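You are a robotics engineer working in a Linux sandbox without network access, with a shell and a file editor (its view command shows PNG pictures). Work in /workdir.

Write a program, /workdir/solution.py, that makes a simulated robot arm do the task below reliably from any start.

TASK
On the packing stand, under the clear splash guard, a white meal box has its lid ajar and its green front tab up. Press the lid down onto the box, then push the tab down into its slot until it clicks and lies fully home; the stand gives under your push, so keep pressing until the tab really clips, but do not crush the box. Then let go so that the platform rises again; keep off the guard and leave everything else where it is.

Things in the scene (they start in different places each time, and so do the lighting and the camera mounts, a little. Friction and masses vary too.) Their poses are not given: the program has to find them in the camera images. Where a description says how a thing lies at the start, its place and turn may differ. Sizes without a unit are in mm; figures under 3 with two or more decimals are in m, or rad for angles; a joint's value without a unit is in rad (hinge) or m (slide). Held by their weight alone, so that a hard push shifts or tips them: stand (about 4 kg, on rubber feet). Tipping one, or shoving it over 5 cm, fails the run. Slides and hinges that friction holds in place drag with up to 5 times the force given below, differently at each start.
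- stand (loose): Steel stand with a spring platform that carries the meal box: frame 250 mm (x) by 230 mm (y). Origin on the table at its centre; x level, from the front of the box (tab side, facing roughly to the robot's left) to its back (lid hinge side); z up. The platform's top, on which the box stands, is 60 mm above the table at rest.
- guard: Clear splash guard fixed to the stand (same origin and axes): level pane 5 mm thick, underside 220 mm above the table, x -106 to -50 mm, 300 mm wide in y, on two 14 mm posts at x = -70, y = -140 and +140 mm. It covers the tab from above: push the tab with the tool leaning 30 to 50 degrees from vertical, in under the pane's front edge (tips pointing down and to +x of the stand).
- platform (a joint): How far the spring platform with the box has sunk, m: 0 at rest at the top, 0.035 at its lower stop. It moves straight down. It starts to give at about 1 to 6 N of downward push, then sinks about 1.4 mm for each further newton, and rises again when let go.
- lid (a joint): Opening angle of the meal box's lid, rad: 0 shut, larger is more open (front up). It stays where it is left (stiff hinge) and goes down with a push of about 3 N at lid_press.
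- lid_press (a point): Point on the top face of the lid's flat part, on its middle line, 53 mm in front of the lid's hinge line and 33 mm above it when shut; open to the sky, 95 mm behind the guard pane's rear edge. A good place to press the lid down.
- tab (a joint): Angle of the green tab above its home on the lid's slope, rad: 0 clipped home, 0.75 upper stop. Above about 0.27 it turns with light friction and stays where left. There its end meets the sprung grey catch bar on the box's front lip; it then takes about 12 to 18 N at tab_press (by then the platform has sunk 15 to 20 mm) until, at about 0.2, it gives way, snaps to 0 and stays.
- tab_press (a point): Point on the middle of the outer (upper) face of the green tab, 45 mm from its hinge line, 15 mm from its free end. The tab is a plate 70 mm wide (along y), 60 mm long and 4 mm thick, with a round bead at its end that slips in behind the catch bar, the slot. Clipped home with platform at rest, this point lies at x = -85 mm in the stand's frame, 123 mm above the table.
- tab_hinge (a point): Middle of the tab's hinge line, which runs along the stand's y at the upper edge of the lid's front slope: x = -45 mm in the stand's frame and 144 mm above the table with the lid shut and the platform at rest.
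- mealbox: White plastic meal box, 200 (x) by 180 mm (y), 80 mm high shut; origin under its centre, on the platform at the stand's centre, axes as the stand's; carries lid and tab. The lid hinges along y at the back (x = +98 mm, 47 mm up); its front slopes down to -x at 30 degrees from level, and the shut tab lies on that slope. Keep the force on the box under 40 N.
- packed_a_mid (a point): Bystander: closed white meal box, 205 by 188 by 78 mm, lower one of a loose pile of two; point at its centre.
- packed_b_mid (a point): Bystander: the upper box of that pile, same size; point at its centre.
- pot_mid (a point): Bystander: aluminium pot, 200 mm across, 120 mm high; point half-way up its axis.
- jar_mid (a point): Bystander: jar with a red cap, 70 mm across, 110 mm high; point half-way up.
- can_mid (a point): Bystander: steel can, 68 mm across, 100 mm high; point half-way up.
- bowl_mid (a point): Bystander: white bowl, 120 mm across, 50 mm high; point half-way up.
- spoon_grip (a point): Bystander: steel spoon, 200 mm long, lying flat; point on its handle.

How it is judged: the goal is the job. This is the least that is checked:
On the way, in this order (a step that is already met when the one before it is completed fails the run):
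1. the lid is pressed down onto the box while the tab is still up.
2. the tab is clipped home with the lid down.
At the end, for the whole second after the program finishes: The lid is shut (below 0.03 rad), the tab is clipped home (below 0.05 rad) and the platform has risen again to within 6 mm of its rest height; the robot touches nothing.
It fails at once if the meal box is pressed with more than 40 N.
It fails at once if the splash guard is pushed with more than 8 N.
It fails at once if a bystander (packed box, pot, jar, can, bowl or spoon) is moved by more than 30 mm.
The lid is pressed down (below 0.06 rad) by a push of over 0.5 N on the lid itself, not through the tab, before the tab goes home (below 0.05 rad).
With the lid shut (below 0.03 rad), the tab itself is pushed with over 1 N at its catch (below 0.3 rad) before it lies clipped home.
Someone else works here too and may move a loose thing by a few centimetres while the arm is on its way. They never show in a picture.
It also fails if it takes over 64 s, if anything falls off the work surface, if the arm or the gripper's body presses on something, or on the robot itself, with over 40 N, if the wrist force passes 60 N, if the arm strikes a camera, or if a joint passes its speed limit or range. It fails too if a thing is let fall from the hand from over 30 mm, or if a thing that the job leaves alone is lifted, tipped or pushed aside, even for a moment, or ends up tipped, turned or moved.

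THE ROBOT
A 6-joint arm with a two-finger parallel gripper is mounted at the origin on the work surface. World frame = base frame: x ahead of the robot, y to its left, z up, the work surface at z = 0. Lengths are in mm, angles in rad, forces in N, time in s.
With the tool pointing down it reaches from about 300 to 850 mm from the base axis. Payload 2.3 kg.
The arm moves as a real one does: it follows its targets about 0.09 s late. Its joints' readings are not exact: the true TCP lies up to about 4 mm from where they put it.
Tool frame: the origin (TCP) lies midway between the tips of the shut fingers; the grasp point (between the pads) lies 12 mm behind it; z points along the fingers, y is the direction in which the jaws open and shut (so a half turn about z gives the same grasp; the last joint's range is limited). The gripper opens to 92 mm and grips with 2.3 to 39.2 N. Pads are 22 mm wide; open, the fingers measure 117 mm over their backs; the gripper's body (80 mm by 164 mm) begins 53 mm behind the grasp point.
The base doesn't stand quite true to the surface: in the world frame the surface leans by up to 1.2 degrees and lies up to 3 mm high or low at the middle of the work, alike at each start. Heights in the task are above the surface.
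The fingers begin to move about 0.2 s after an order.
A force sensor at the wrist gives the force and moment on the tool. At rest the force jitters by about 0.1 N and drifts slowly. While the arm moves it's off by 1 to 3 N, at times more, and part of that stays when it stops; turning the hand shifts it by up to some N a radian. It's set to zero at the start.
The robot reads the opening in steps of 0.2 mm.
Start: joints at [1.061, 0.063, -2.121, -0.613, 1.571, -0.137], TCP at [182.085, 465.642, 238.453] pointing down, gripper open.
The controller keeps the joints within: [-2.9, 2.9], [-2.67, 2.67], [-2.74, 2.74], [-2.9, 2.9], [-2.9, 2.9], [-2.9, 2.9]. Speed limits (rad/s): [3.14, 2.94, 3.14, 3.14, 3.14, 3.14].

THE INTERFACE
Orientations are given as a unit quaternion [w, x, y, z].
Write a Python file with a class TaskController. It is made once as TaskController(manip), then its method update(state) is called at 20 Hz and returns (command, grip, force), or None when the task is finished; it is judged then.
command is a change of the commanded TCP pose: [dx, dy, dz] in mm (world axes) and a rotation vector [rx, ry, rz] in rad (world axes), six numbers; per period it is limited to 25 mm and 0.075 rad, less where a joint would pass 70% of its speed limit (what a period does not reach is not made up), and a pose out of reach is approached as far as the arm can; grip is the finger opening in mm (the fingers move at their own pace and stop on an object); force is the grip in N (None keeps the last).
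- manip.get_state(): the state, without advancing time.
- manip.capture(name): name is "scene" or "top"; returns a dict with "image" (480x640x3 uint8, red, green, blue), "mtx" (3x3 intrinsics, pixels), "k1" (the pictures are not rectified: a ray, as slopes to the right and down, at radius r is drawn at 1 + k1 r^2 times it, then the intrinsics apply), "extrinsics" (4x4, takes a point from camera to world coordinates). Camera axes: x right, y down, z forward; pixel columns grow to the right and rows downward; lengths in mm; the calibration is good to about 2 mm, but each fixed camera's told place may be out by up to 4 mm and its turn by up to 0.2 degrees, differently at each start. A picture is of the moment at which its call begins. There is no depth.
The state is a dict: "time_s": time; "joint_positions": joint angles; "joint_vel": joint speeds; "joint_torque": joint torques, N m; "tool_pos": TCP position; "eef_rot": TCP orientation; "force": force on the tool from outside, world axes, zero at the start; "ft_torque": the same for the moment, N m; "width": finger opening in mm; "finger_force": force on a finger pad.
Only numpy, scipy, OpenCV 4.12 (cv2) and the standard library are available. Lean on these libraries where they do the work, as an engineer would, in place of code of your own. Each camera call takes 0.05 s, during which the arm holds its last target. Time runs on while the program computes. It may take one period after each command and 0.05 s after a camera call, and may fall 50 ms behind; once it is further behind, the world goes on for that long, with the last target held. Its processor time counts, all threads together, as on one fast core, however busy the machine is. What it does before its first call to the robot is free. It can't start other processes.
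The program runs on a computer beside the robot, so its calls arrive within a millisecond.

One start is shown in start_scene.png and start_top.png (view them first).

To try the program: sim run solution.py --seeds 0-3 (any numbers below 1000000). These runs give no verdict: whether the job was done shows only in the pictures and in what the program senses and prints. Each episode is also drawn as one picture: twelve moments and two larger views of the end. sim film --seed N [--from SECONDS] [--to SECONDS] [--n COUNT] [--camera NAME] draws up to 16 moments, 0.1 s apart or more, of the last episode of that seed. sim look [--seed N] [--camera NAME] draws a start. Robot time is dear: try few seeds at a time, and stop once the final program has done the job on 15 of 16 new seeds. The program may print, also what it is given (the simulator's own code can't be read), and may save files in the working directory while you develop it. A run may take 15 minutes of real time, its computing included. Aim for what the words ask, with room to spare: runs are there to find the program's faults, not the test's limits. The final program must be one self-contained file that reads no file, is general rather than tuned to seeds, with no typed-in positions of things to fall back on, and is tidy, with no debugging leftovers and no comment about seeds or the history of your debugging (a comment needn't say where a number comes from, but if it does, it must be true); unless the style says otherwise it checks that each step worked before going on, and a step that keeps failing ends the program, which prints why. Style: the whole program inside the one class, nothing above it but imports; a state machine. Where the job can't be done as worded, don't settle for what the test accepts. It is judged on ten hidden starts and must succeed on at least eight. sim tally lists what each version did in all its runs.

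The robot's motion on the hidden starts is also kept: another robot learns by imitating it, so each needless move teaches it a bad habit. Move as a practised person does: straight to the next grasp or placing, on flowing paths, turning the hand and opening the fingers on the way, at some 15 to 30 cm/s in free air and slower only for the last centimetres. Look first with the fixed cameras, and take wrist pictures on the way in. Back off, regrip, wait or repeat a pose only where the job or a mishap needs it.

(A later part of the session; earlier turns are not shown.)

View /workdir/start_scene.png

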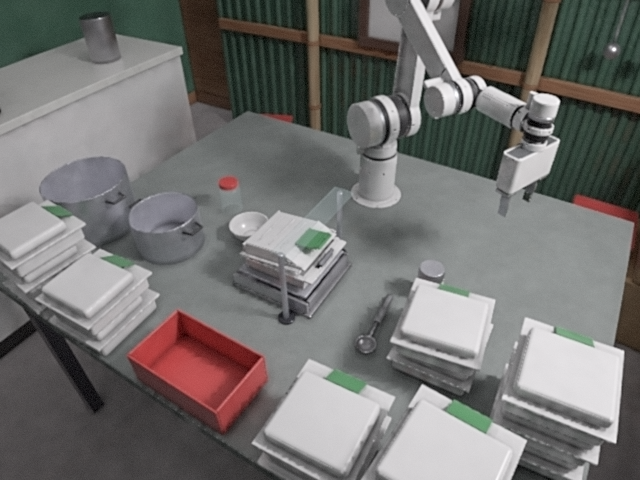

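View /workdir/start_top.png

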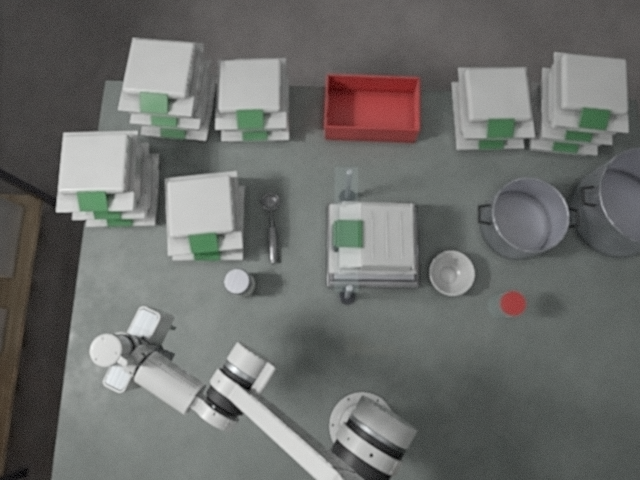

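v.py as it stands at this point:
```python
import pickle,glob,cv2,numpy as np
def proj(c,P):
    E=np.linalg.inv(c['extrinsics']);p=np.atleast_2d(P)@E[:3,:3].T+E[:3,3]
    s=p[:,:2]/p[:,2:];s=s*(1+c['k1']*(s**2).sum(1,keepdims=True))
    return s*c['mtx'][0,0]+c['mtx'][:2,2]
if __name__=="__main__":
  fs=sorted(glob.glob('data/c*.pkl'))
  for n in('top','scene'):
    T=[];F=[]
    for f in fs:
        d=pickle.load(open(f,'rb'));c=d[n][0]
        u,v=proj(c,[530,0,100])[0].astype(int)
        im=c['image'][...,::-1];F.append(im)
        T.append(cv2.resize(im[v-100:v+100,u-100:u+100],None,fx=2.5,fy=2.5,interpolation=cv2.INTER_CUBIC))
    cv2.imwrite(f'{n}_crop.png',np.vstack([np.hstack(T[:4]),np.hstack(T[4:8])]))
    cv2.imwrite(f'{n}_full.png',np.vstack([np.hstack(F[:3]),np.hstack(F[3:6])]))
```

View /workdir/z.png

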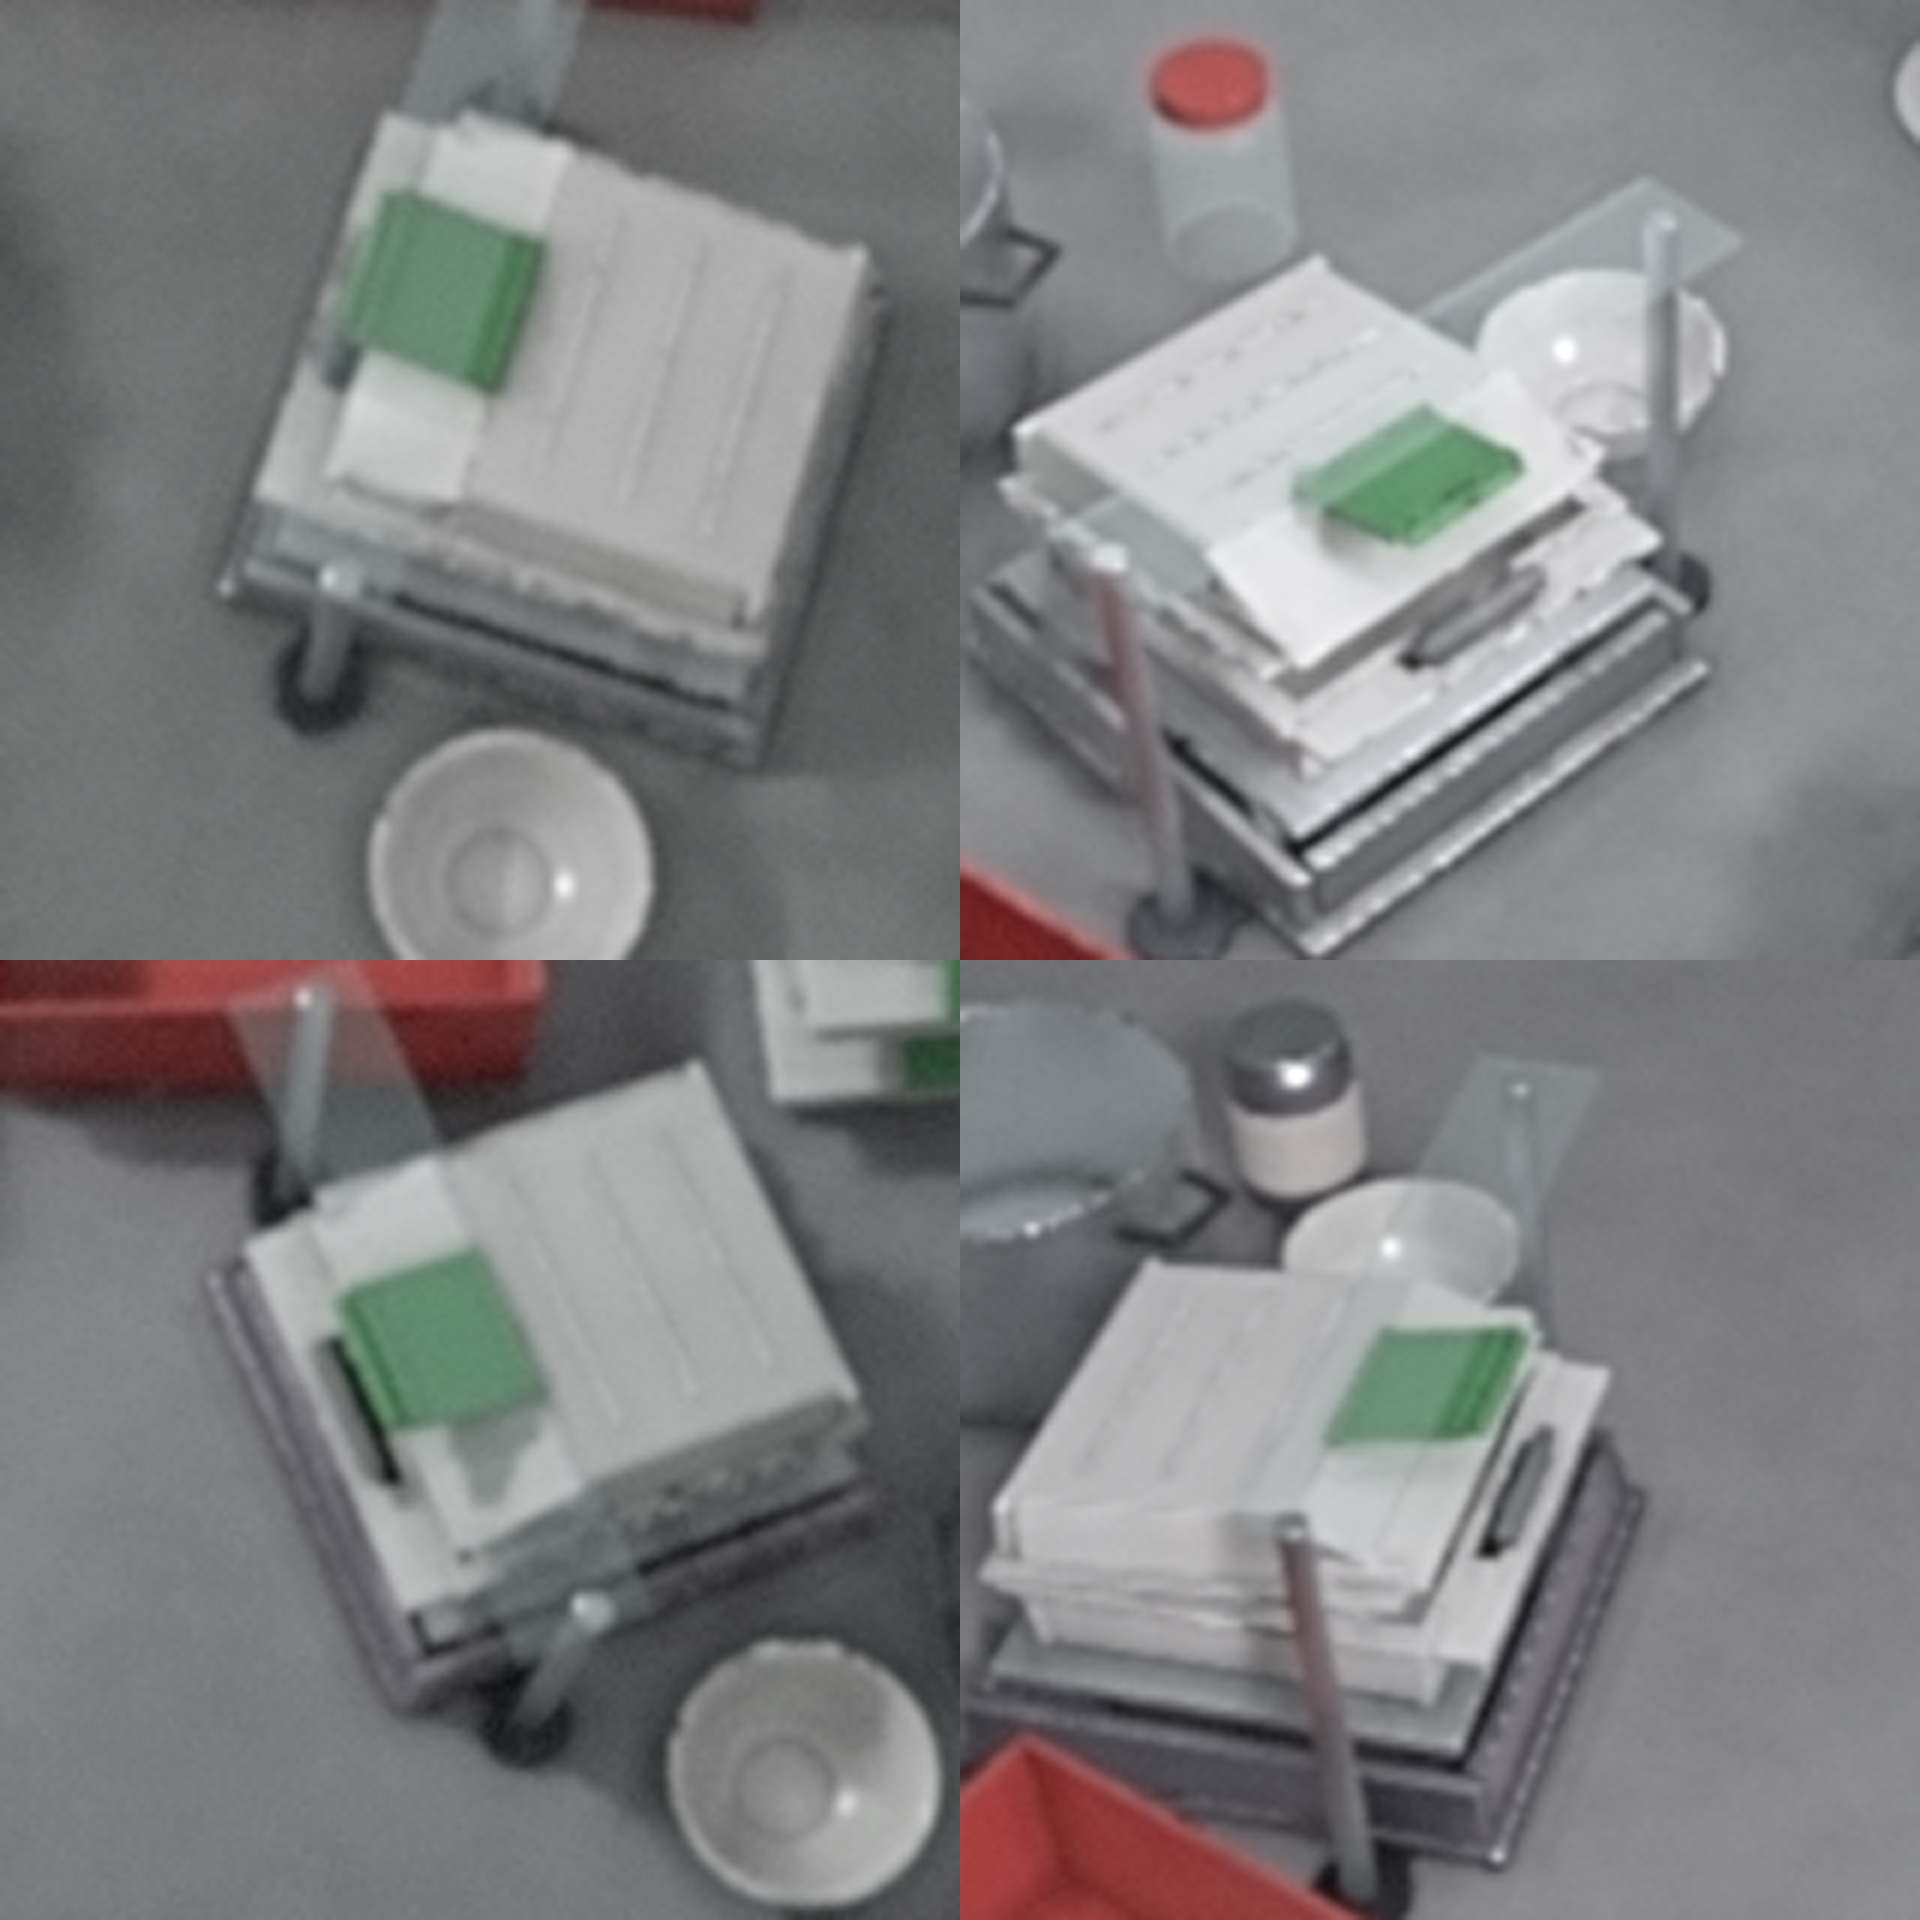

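```bash
cd /workdir; cat > f1.py <<'E'
import pickle,glob,cv2,numpy as np
from v import proj
from scipy.optimize import least_squares
from scipy.ndimage import map_coordinates
def ry(a): c,s=np.cos(a),np.sin(a); return np.array([[c,0,s],[0,1,0],[-s,0,c]])
def rz(a): c,s=np.cos(a),np.sin(a); return np.array([[c,-s,0],[s,c,0],[0,0,1]])
LH=np.array([98,0,107.]);TH=np.array([-45,0,144.])
def W(p,P): return np.array(P,float)@rz(p[2]).T+[p[0],p[1],0]
def L(p,P): return W(p,(np.array(P,float)-LH)@ry(p[3]).T+LH)
def T(p,P): return L(p,np.array(P,float)@ry(p[4]-np.pi/6).T+TH)
TAB=[(x,y,z) for y in(-35,35) for x,z in((0,2),(0,-2),(-60,2),(-60,-2))]
def green(im):
    f=im.astype(np.float32); return (f[...,1]-(f[...,0]+f[...,2])/2)
def back(c,uv,z):
    s=(np.array(uv)-c['mtx'][:2,2])/c['mtx'][0,0];r=s.copy()
    for _ in range(5): r=s/(1+c['k1']*(r@r))
    d=c['extrinsics'][:3,:3]@[*r,1];o=c['extrinsics'][:3,3];return o+d*(z-o[2])/d[2]
def fit(d):
    cs=[d['top'][0],d['scene'][0]];G=[cv2.GaussianBlur(green(c['image']),(0,0),.8) for c in cs]
    n,l,s,ce=cv2.connectedComponentsWithStats((G[0]>20).astype(np.uint8))
    P=[back(cs[0],ce[i],175) for i in range(1,n) if s[i,4]>200]
    P=min(P,key=lambda q:np.hypot(q[0]-550,q[1]-50))
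    p=np.array([P[0],P[1]-68,-np.pi/2,.17,.6])
    for R in(14,10,6,4,3,3):
        obs=[]
        for c,g in zip(cs,G):
            uv=proj(c,T(p,TAB));h=cv2.convexHull(uv.astype(np.float32),returnPoints=False)[:,0]
            for a,b in zip(h,np.roll(h,-1)):
                e=uv[b]-uv[a];ln=np.hypot(*e)
                if ln<6: continue
                nn=np.array([e[1],-e[0]])/ln
                for t in np.linspace(.12,.88,10):
                    q=uv[a]+t*e;k=np.arange(-R,R+.1,.25);S=q+k[:,None]*nn
                    v=map_coordinates(g,S.T[::-1],order=3,prefilter=False);gr=-np.gradient(v);j=gr.argmax()
                    if gr[j]>1: obs.append((c,np.array(TAB[a])*(1-t)+np.array(TAB[b])*t,S[j],nn))
        f=lambda p:np.array([(proj(c,T(p,[X]))[0]-q)@nn for c,X,q,nn in obs])
        r=least_squares(f,p,loss='soft_l1',f_scale=.5,x_scale=[50,50,1,.3,1]);p=r.x
    return p,np.std(r.fun)
if __name__=="__main__":
  fs=sorted(glob.glob('data/c*.pkl'));R=[];ps=[]
  for k,f in enumerate(fs):
    d=pickle.load(open(f,'rb'));p,e=fit(d);print(k,p.round(3),e);ps.append(p)
    if k in(0,5):
      Tt=[]
      for n in('top','scene'):
        c=d[n][0];im=np.mean([a['image'] for a in d[n]],0).astype(np.uint8)[...,::-1]
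        u,v=proj(c,W(p,[[0,0,110]]))[0].astype(int)
        z=cv2.resize(im[v-80:v+80,u-80:u+80],None,fx=6,fy=6,interpolation=cv2.INTER_CUBIC)
        def dr(P,col): cv2.polylines(z,[((proj(c,P)-[u-80,v-80]+.5)*6-.5).astype(np.int32)],True,col,1)
        rect=lambda a,b,y,z:[(a,-y,z),(b,-y,z),(b,y,z),(a,y,z)]
        dr(T(p,rect(0,-60,35,2)),(0,0,255));dr(L(p,rect(-45,98,80,140)),(255,0,0));dr(W(p,rect(-110,100,90,107)),(0,255,255))
        dr(W(p,rect(-106,-50,150,225)),(255,0,255));dr(W(p,rect(-125,125,115,0)),(255,255,0))
        Tt.append(z)
      R.append(np.hstack(Tt))
  np.save('ps.npy',ps);cv2.imwrite('z.png',np.vstack(R))
E
python3 f1.py
```

View /workdir/z.png

```text
0 [ 5.69854e+02 -4.97300e+01 -1.75800e+00  1.87000e-01  4.30000e-01] 1.357366054202847
1 [ 6.12620e+02 -1.04224e+02 -1.78500e+00  1.09000e-01  4.87000e-01] 1.2141562584265146
2 [ 5.99337e+02  9.29320e+01 -1.50900e+00  1.06000e-01  3.71000e-01] 1.1941053116152955
3 [ 5.67459e+02 -8.14230e+01 -1.84300e+00  1.62000e-01  3.87000e-01] 1.2654180147890561
4 [ 5.4217e+02  2.8244e+01 -1.7290e+00  1.7900e-01  4.0300e-01] 0.564753870279806
5 [ 6.21501e+02 -1.29340e+02 -1.20800e+00  1.60000e-01  4.02000e-01] 1.2302060931162295
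6 [ 6.07651e+02  9.55780e+01 -1.93300e+00  1.61000e-01  4.40000e-01] 1.339380813208103
7 [ 5.12448e+02 -9.86330e+01 -1.53700e+00  1.72000e-01  4.36000e-01] 1.2916630182011082
```

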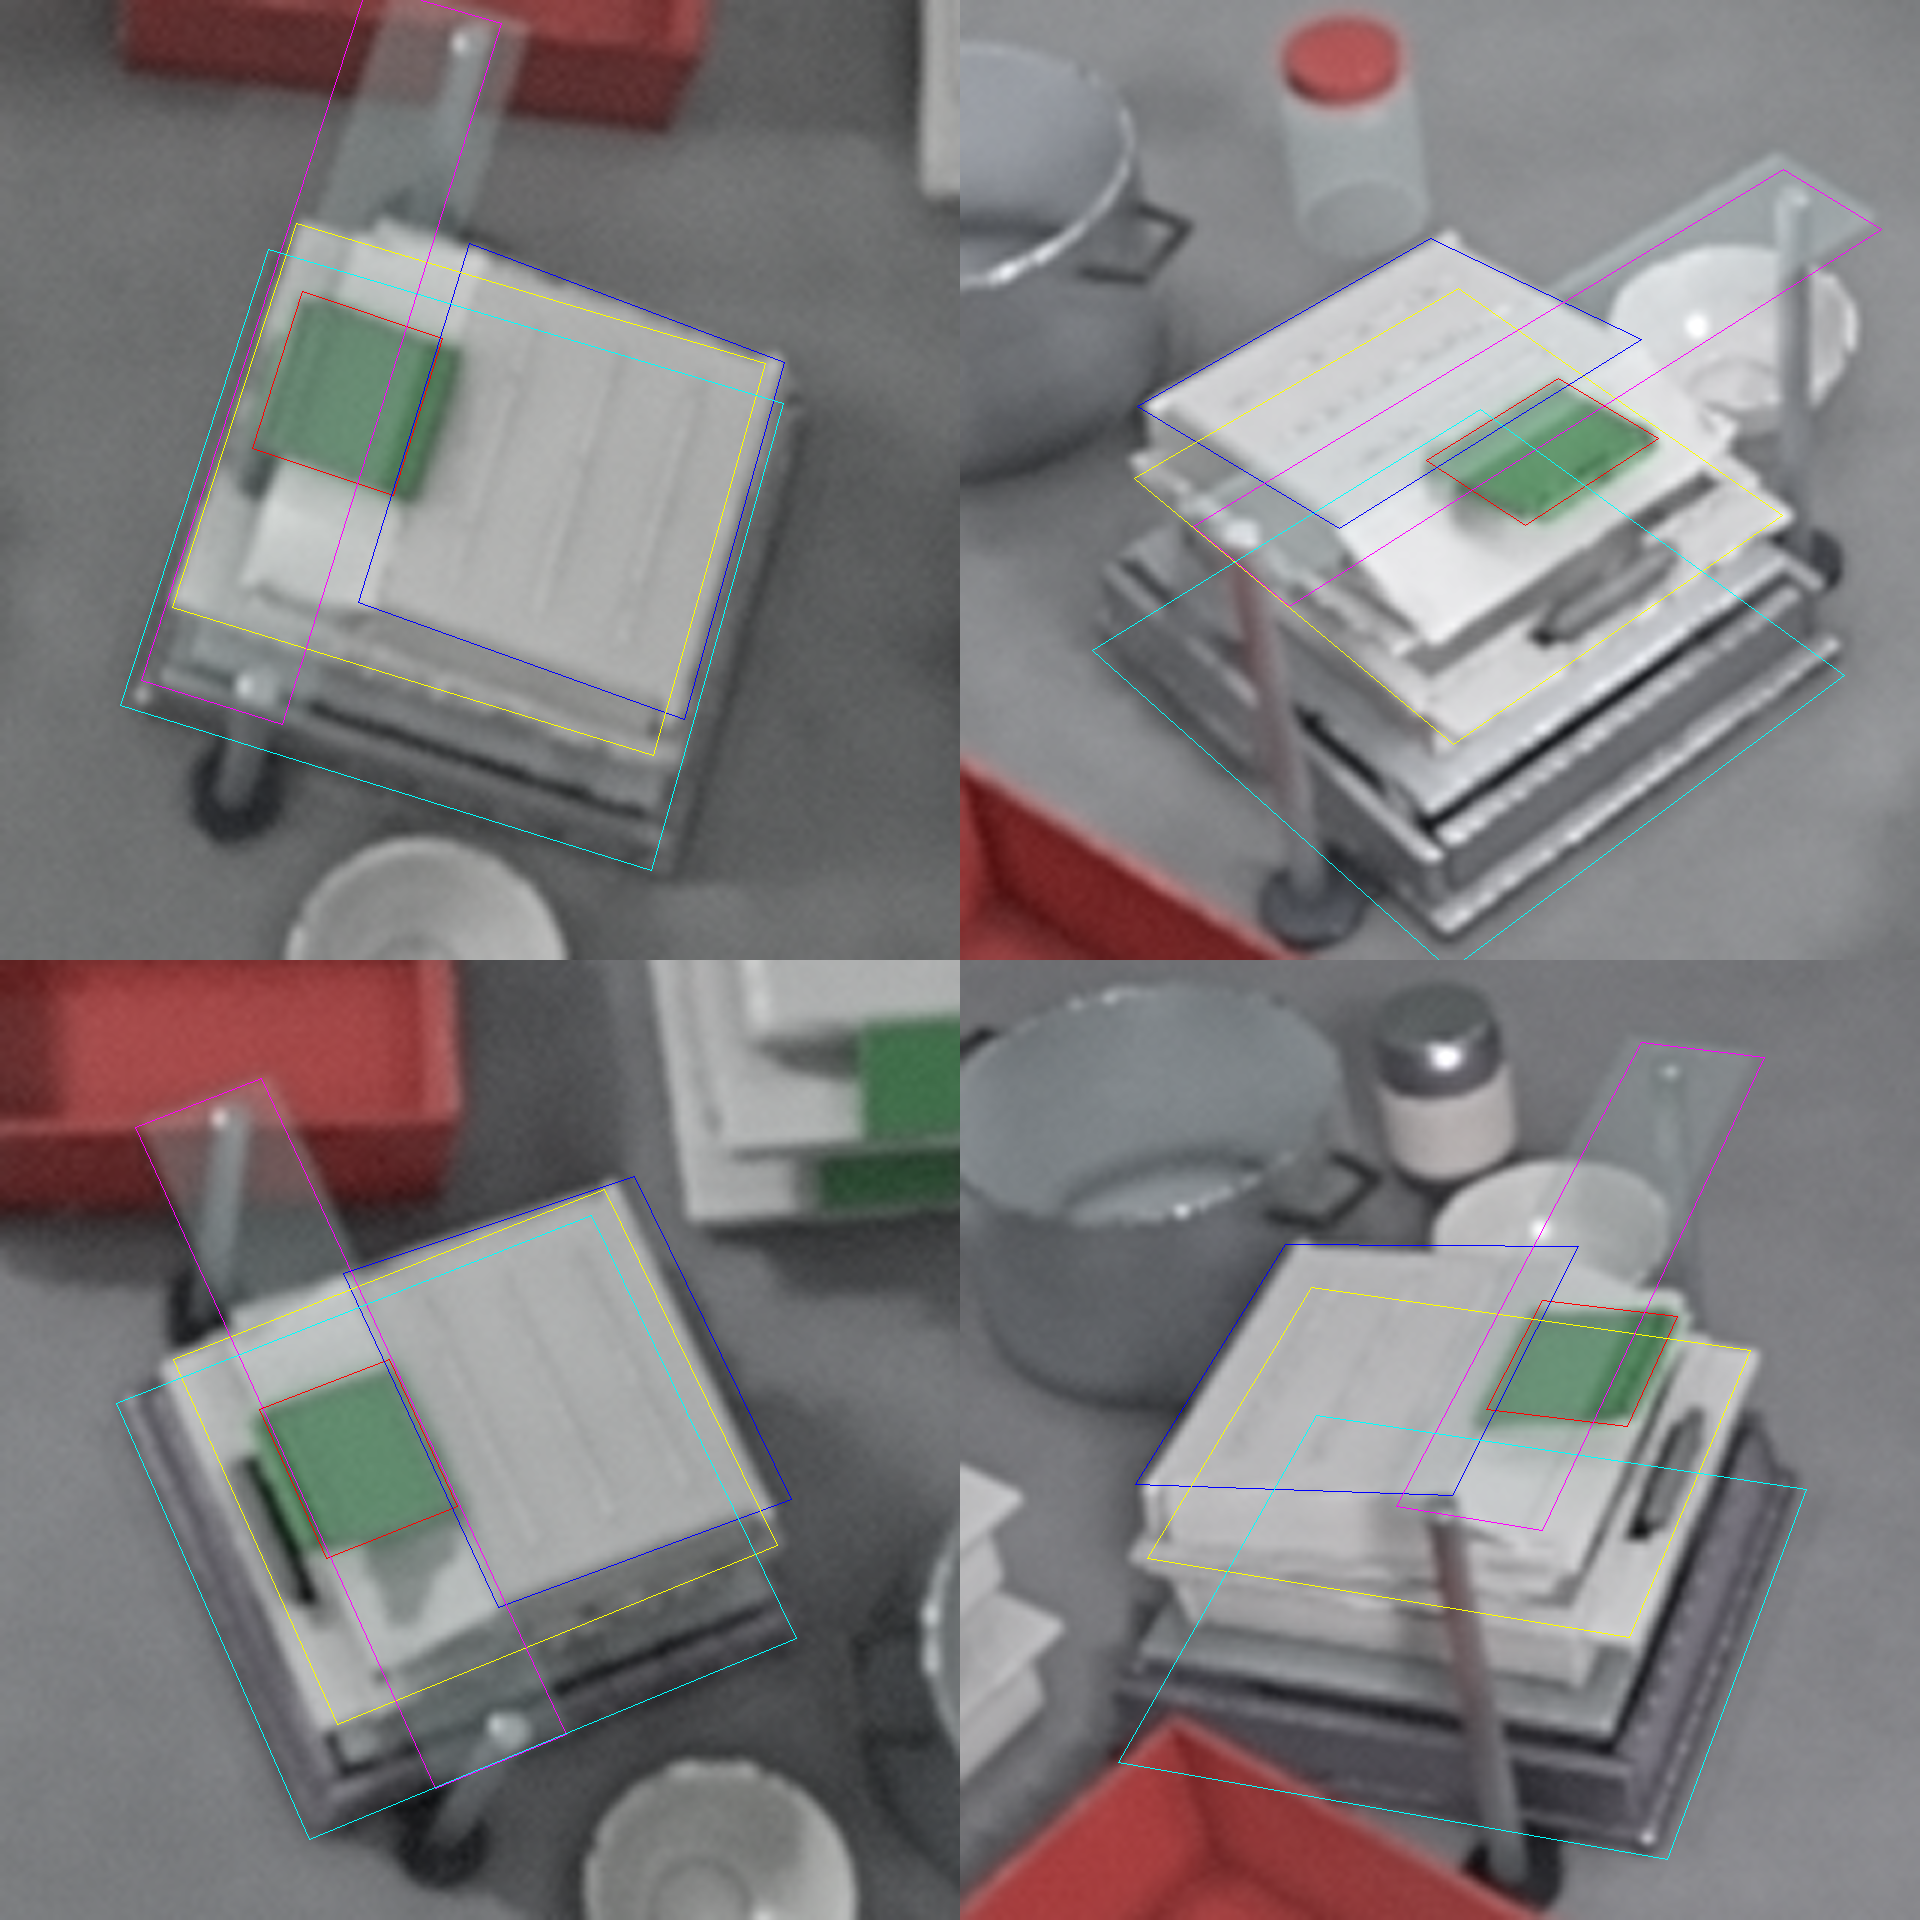

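```bash
cd /workdir; cat > grip.py <<'E'
import numpy as np, pickle
from scipy.spatial.transform import Rotation as Ro
def R(yaw,lean):
    return Ro.from_euler('z',yaw)*Ro.from_euler('y',-lean)*Ro.from_matrix([[-1,0,0],[0,1,0],[0,0,-1]])
class TaskController:
    def __init__(s,m):
        s.m=m;s.g=s.run();s.out=[]
    def update(s,st):
        s.st=st
        return next(s.g,None)
    def go(s,p,r,T):
        n=int(T*20);dp=np.array(p)-s.p;dr=(r*s.r.inv()).as_rotvec()
        w=np.diff(.5-.5*np.cos(np.linspace(0,np.pi,n+1)))
        for k in w: yield np.r_[dp*k,dr*k],0,20
        s.p=np.array(p,float);s.r=r
        for _ in range(8): yield np.zeros(6),0,20
        print(s.st['tool_pos'].round(1),s.st['joint_positions'].round(2),s.st['force'].round(2))
        s.out.append(dict(st=s.st,top=s.m.capture('top'),scene=s.m.capture('scene')))
    def run(s):
        s.p=s.st['tool_pos'];s.r=Ro.from_quat(s.st['eef_rot'],scalar_first=True)
        yield from s.go([550,150,330],R(-np.pi/2,.8),2.5)
        yield from s.go([600,200,600],R(-np.pi/2+.5,1.3),2)
        yield from s.go([600,200,600],R(-np.pi/2+.5,1.3)*Ro.from_euler('z',-np.pi/2),2)
        pickle.dump(s.out,open('grip.pkl','wb'))
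E
sim run grip.py --seeds 0; cat > v3.py <<'E'
import pickle,cv2,numpy as np
from v import proj
from scipy.spatial.transform import Rotation as Ro
R=[]
for n in('top','scene'):
  T=[]
  for d in pickle.load(open('grip.pkl','rb')):
    c=d[n];r=Ro.from_quat(d['st']['eef_rot'],scalar_first=True);W=lambda P:r.apply(P)+d['st']['tool_pos']
    u,v=proj(c,W([0,0,-80]))[0].astype(int);im=cv2.copyMakeBorder(c['image'][...,::-1],100,100,100,100,0)
    z=cv2.resize(im[v+20:v+180,u+20:u+180],None,fx=4,fy=4,interpolation=cv2.INTER_CUBIC)
    def dr(P,col): cv2.polylines(z,[((proj(c,W(P))-[u-80,v-80]+.5)*4-.5).astype(np.int32)],True,col,1)
    dr([(40,82,-65),(-40,82,-65),(-40,-82,-65),(40,-82,-65)],(0,0,255));dr([(11,12,0),(-11,12,0),(-11,-12,0),(11,-12,0)],(0,255,0))
    T.append(z)
  R.append(np.hstack(T))
cv2.imwrite('z.png',np.vstack(R))
E
python3 v3.py
```

View /workdir/z.png

```text
seed 0: ran (9.3 s)
  peaks (forces smoothed over 0.04 s; joint_speed as a share of its limit): {'wrist_N': 0.37, 'joint_speed': 0.39}
  printed:
    [550.  150.2 330.3] [ 0.4   0.33 -1.44  0.19  0.85 -1.02] [ 0.   -0.19 -0.65]
    [600.  200.2 600.5] [ 0.55  0.3  -1.05  0.41  0.28 -1.38] [-0.68 -0.46 -0.8 ]
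    [598.2 203.3 599.8] [ 0.56  0.32 -0.99  0.49  0.28 -2.9 ] [-0.5  -0.42 -0.08]
seed 0 drawn, picture: /workdir/pics/film_9_0.png
1 run
```

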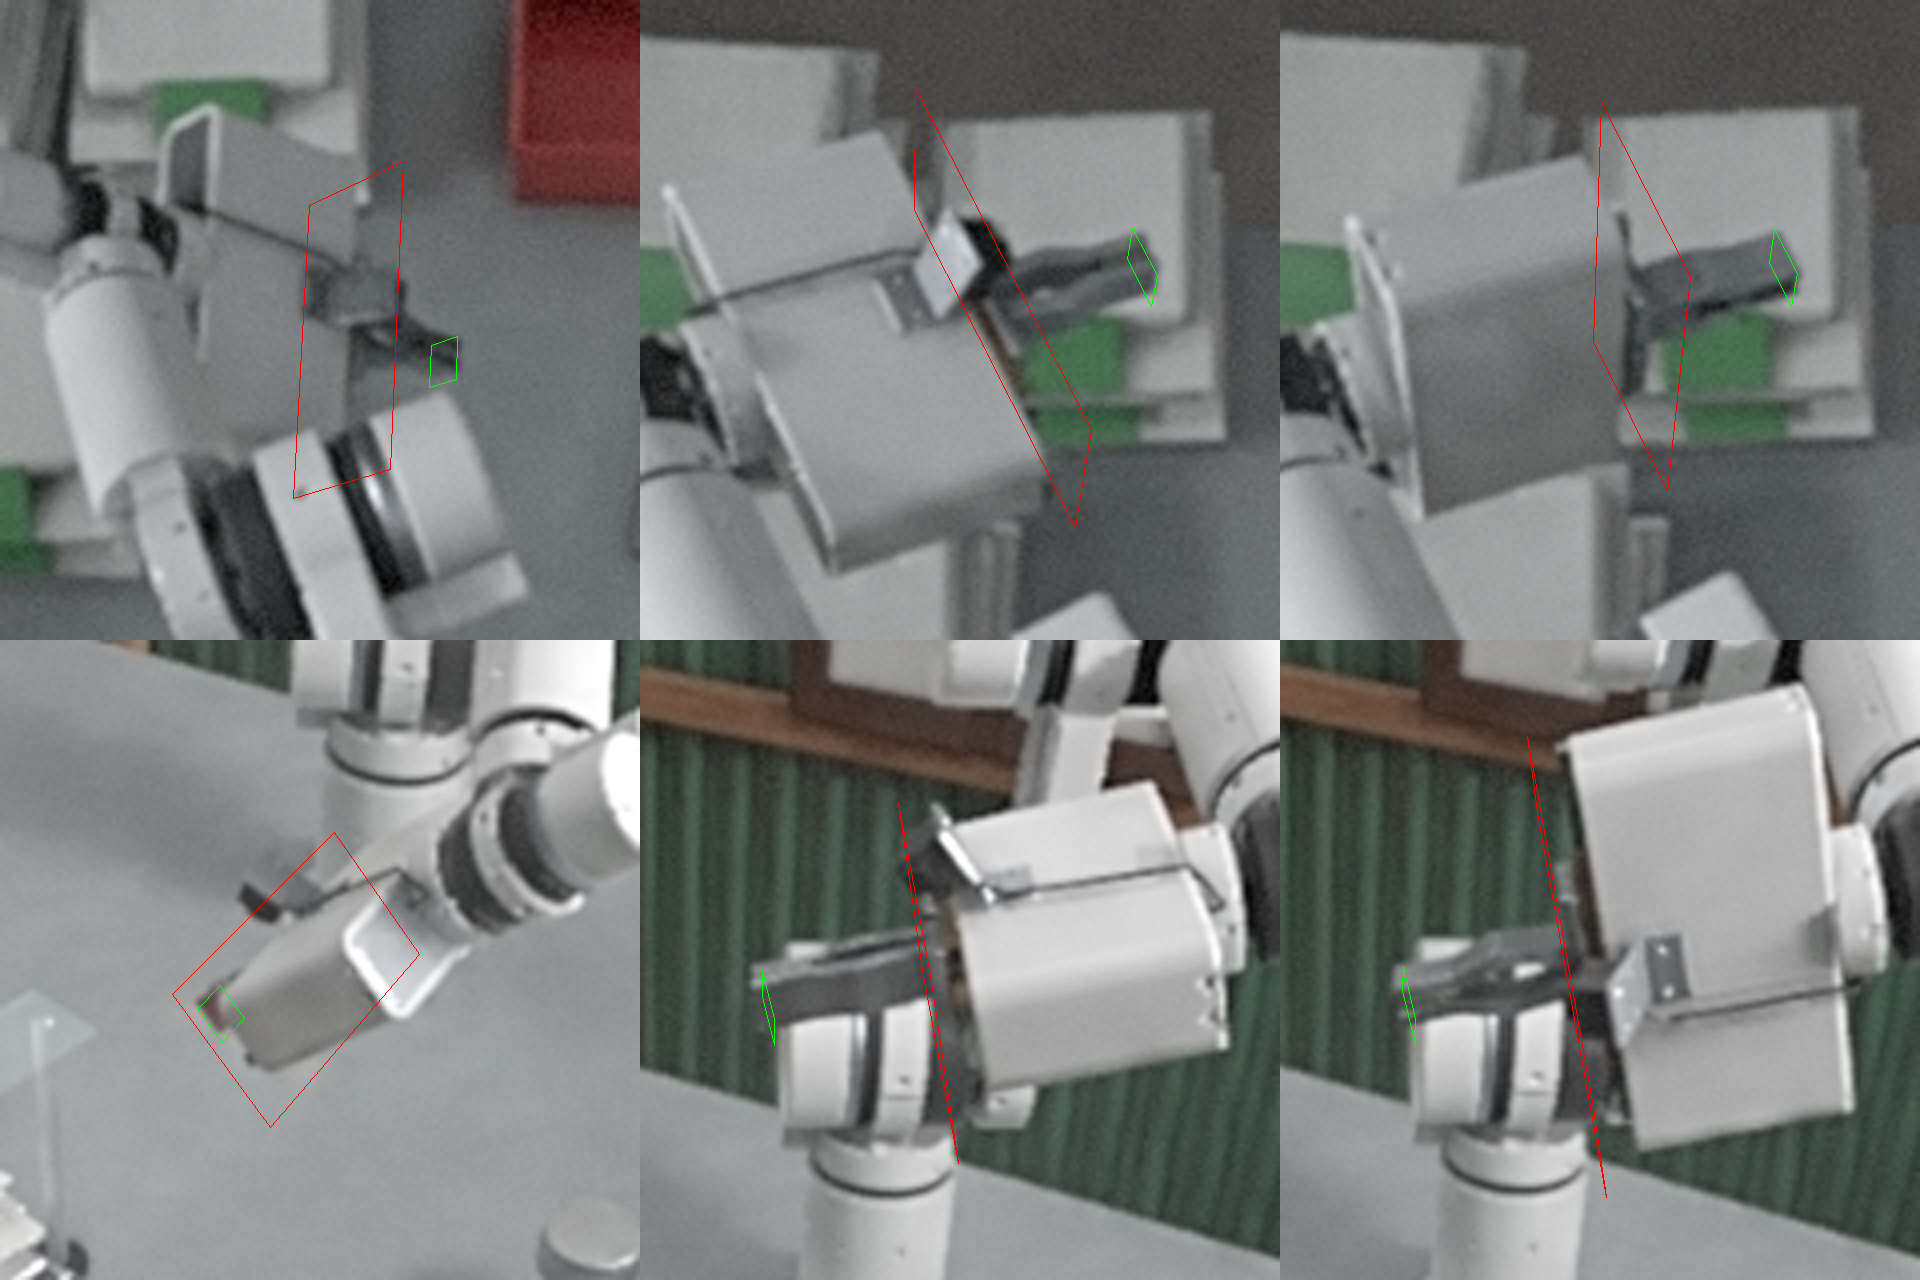

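```bash
cd /workdir; cat > m.py <<'E'
import pickle,cv2,numpy as np
from v import proj
from scipy.spatial.transform import Rotation as Ro
from scipy.optimize import least_squares
D=pickle.load(open('grip.pkl','rb'))
def tri(name,obs):
    def f(P):
        o=[]
        for X,Y in obs:
            d=D[X//640];c=d['top' if Y<640 else 'scene'];r=Ro.from_quat(d['st']['eef_rot'],scalar_first=True);W=lambda P:r.apply(P)+d['st']['tool_pos']
            uv=proj(c,W([0,0,-80]))[0].astype(int)
            o+=list((proj(c,W(P))[0]-uv+80.5)*4-.5-[X%640,Y%640])
        return np.array(o)
    r=least_squares(f,[0,0,-80.]);print(name,r.x.round(0),r.fun.round(0))
tri('tip',[(1148,260),(760,995),(1400,992),(1790,255)])
tri('plate outer far',[(945,210),(935,805)])
tri('plate outer near',[(978,270),(945,835)])
tri('body front top far',[(880,132),(1570,738)])
tri('body back top near',[(835,572),(1200,890)])
E
python3 m.py
cat > rect.py <<'E'
# seed-averaged views warped to the stand frame
import pickle,glob,cv2,numpy as np
from f1 import *
ps=np.load('ps.npy');fs=sorted(glob.glob('data/c*.pkl'));rows=[]
for n in('top','scene'):
  row=[]
  for fr,z in((W,107),(L,140),(W,60)):
    X,Y=np.meshgrid(np.arange(-150,150,.5),np.arange(150,-150,-.5));P=np.c_[X.ravel(),Y.ravel(),np.full(X.size,z)];acc=0
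    for f,p in zip(fs,ps):
        c=pickle.load(open(f,'rb'))[n][0];g=cv2.GaussianBlur(green(c['image']),(0,0),.8)
        m=proj(c,T(p,[(-30,0,0)]))[0];ys,xs=np.nonzero(g>18);k=np.hypot(xs-m[0],ys-m[1])<28
        uv=proj(c,fr(p,P))+[xs[k].mean(),ys[k].mean()]-m
        acc=acc+cv2.remap(c['image'][...,::-1],uv.reshape(600,600,2).astype(np.float32),None,cv2.INTER_CUBIC)/8
    acc=acc.astype(np.uint8)
    for t in range(0,600,20): acc[297:303 if t%100 else 310,t]=(0,0,255);acc[t,397:403 if t%100 else 410]=(0,0,255)
    row.append(acc)
  rows.append(np.hstack(row))
cv2.imwrite('z.png',np.vstack(rows))
E
python3 rect.py
```

View /workdir/z.png

```text
tip [-3. -4.  3.] [ 5.  9.  1.  2.  1.  9. -4. -1.]
plate outer far [-68.   7. -83.] [ 8. -3.  9.  1.]
plate outer near [-50. -10. -80.] [-2.  1. -2. -0.]
body front top far [-141.  -78. -103.] [126. 165. 105. 179.]
body back top near [  21.  -74. -174.] [-21.   6. -25.   0.]
```

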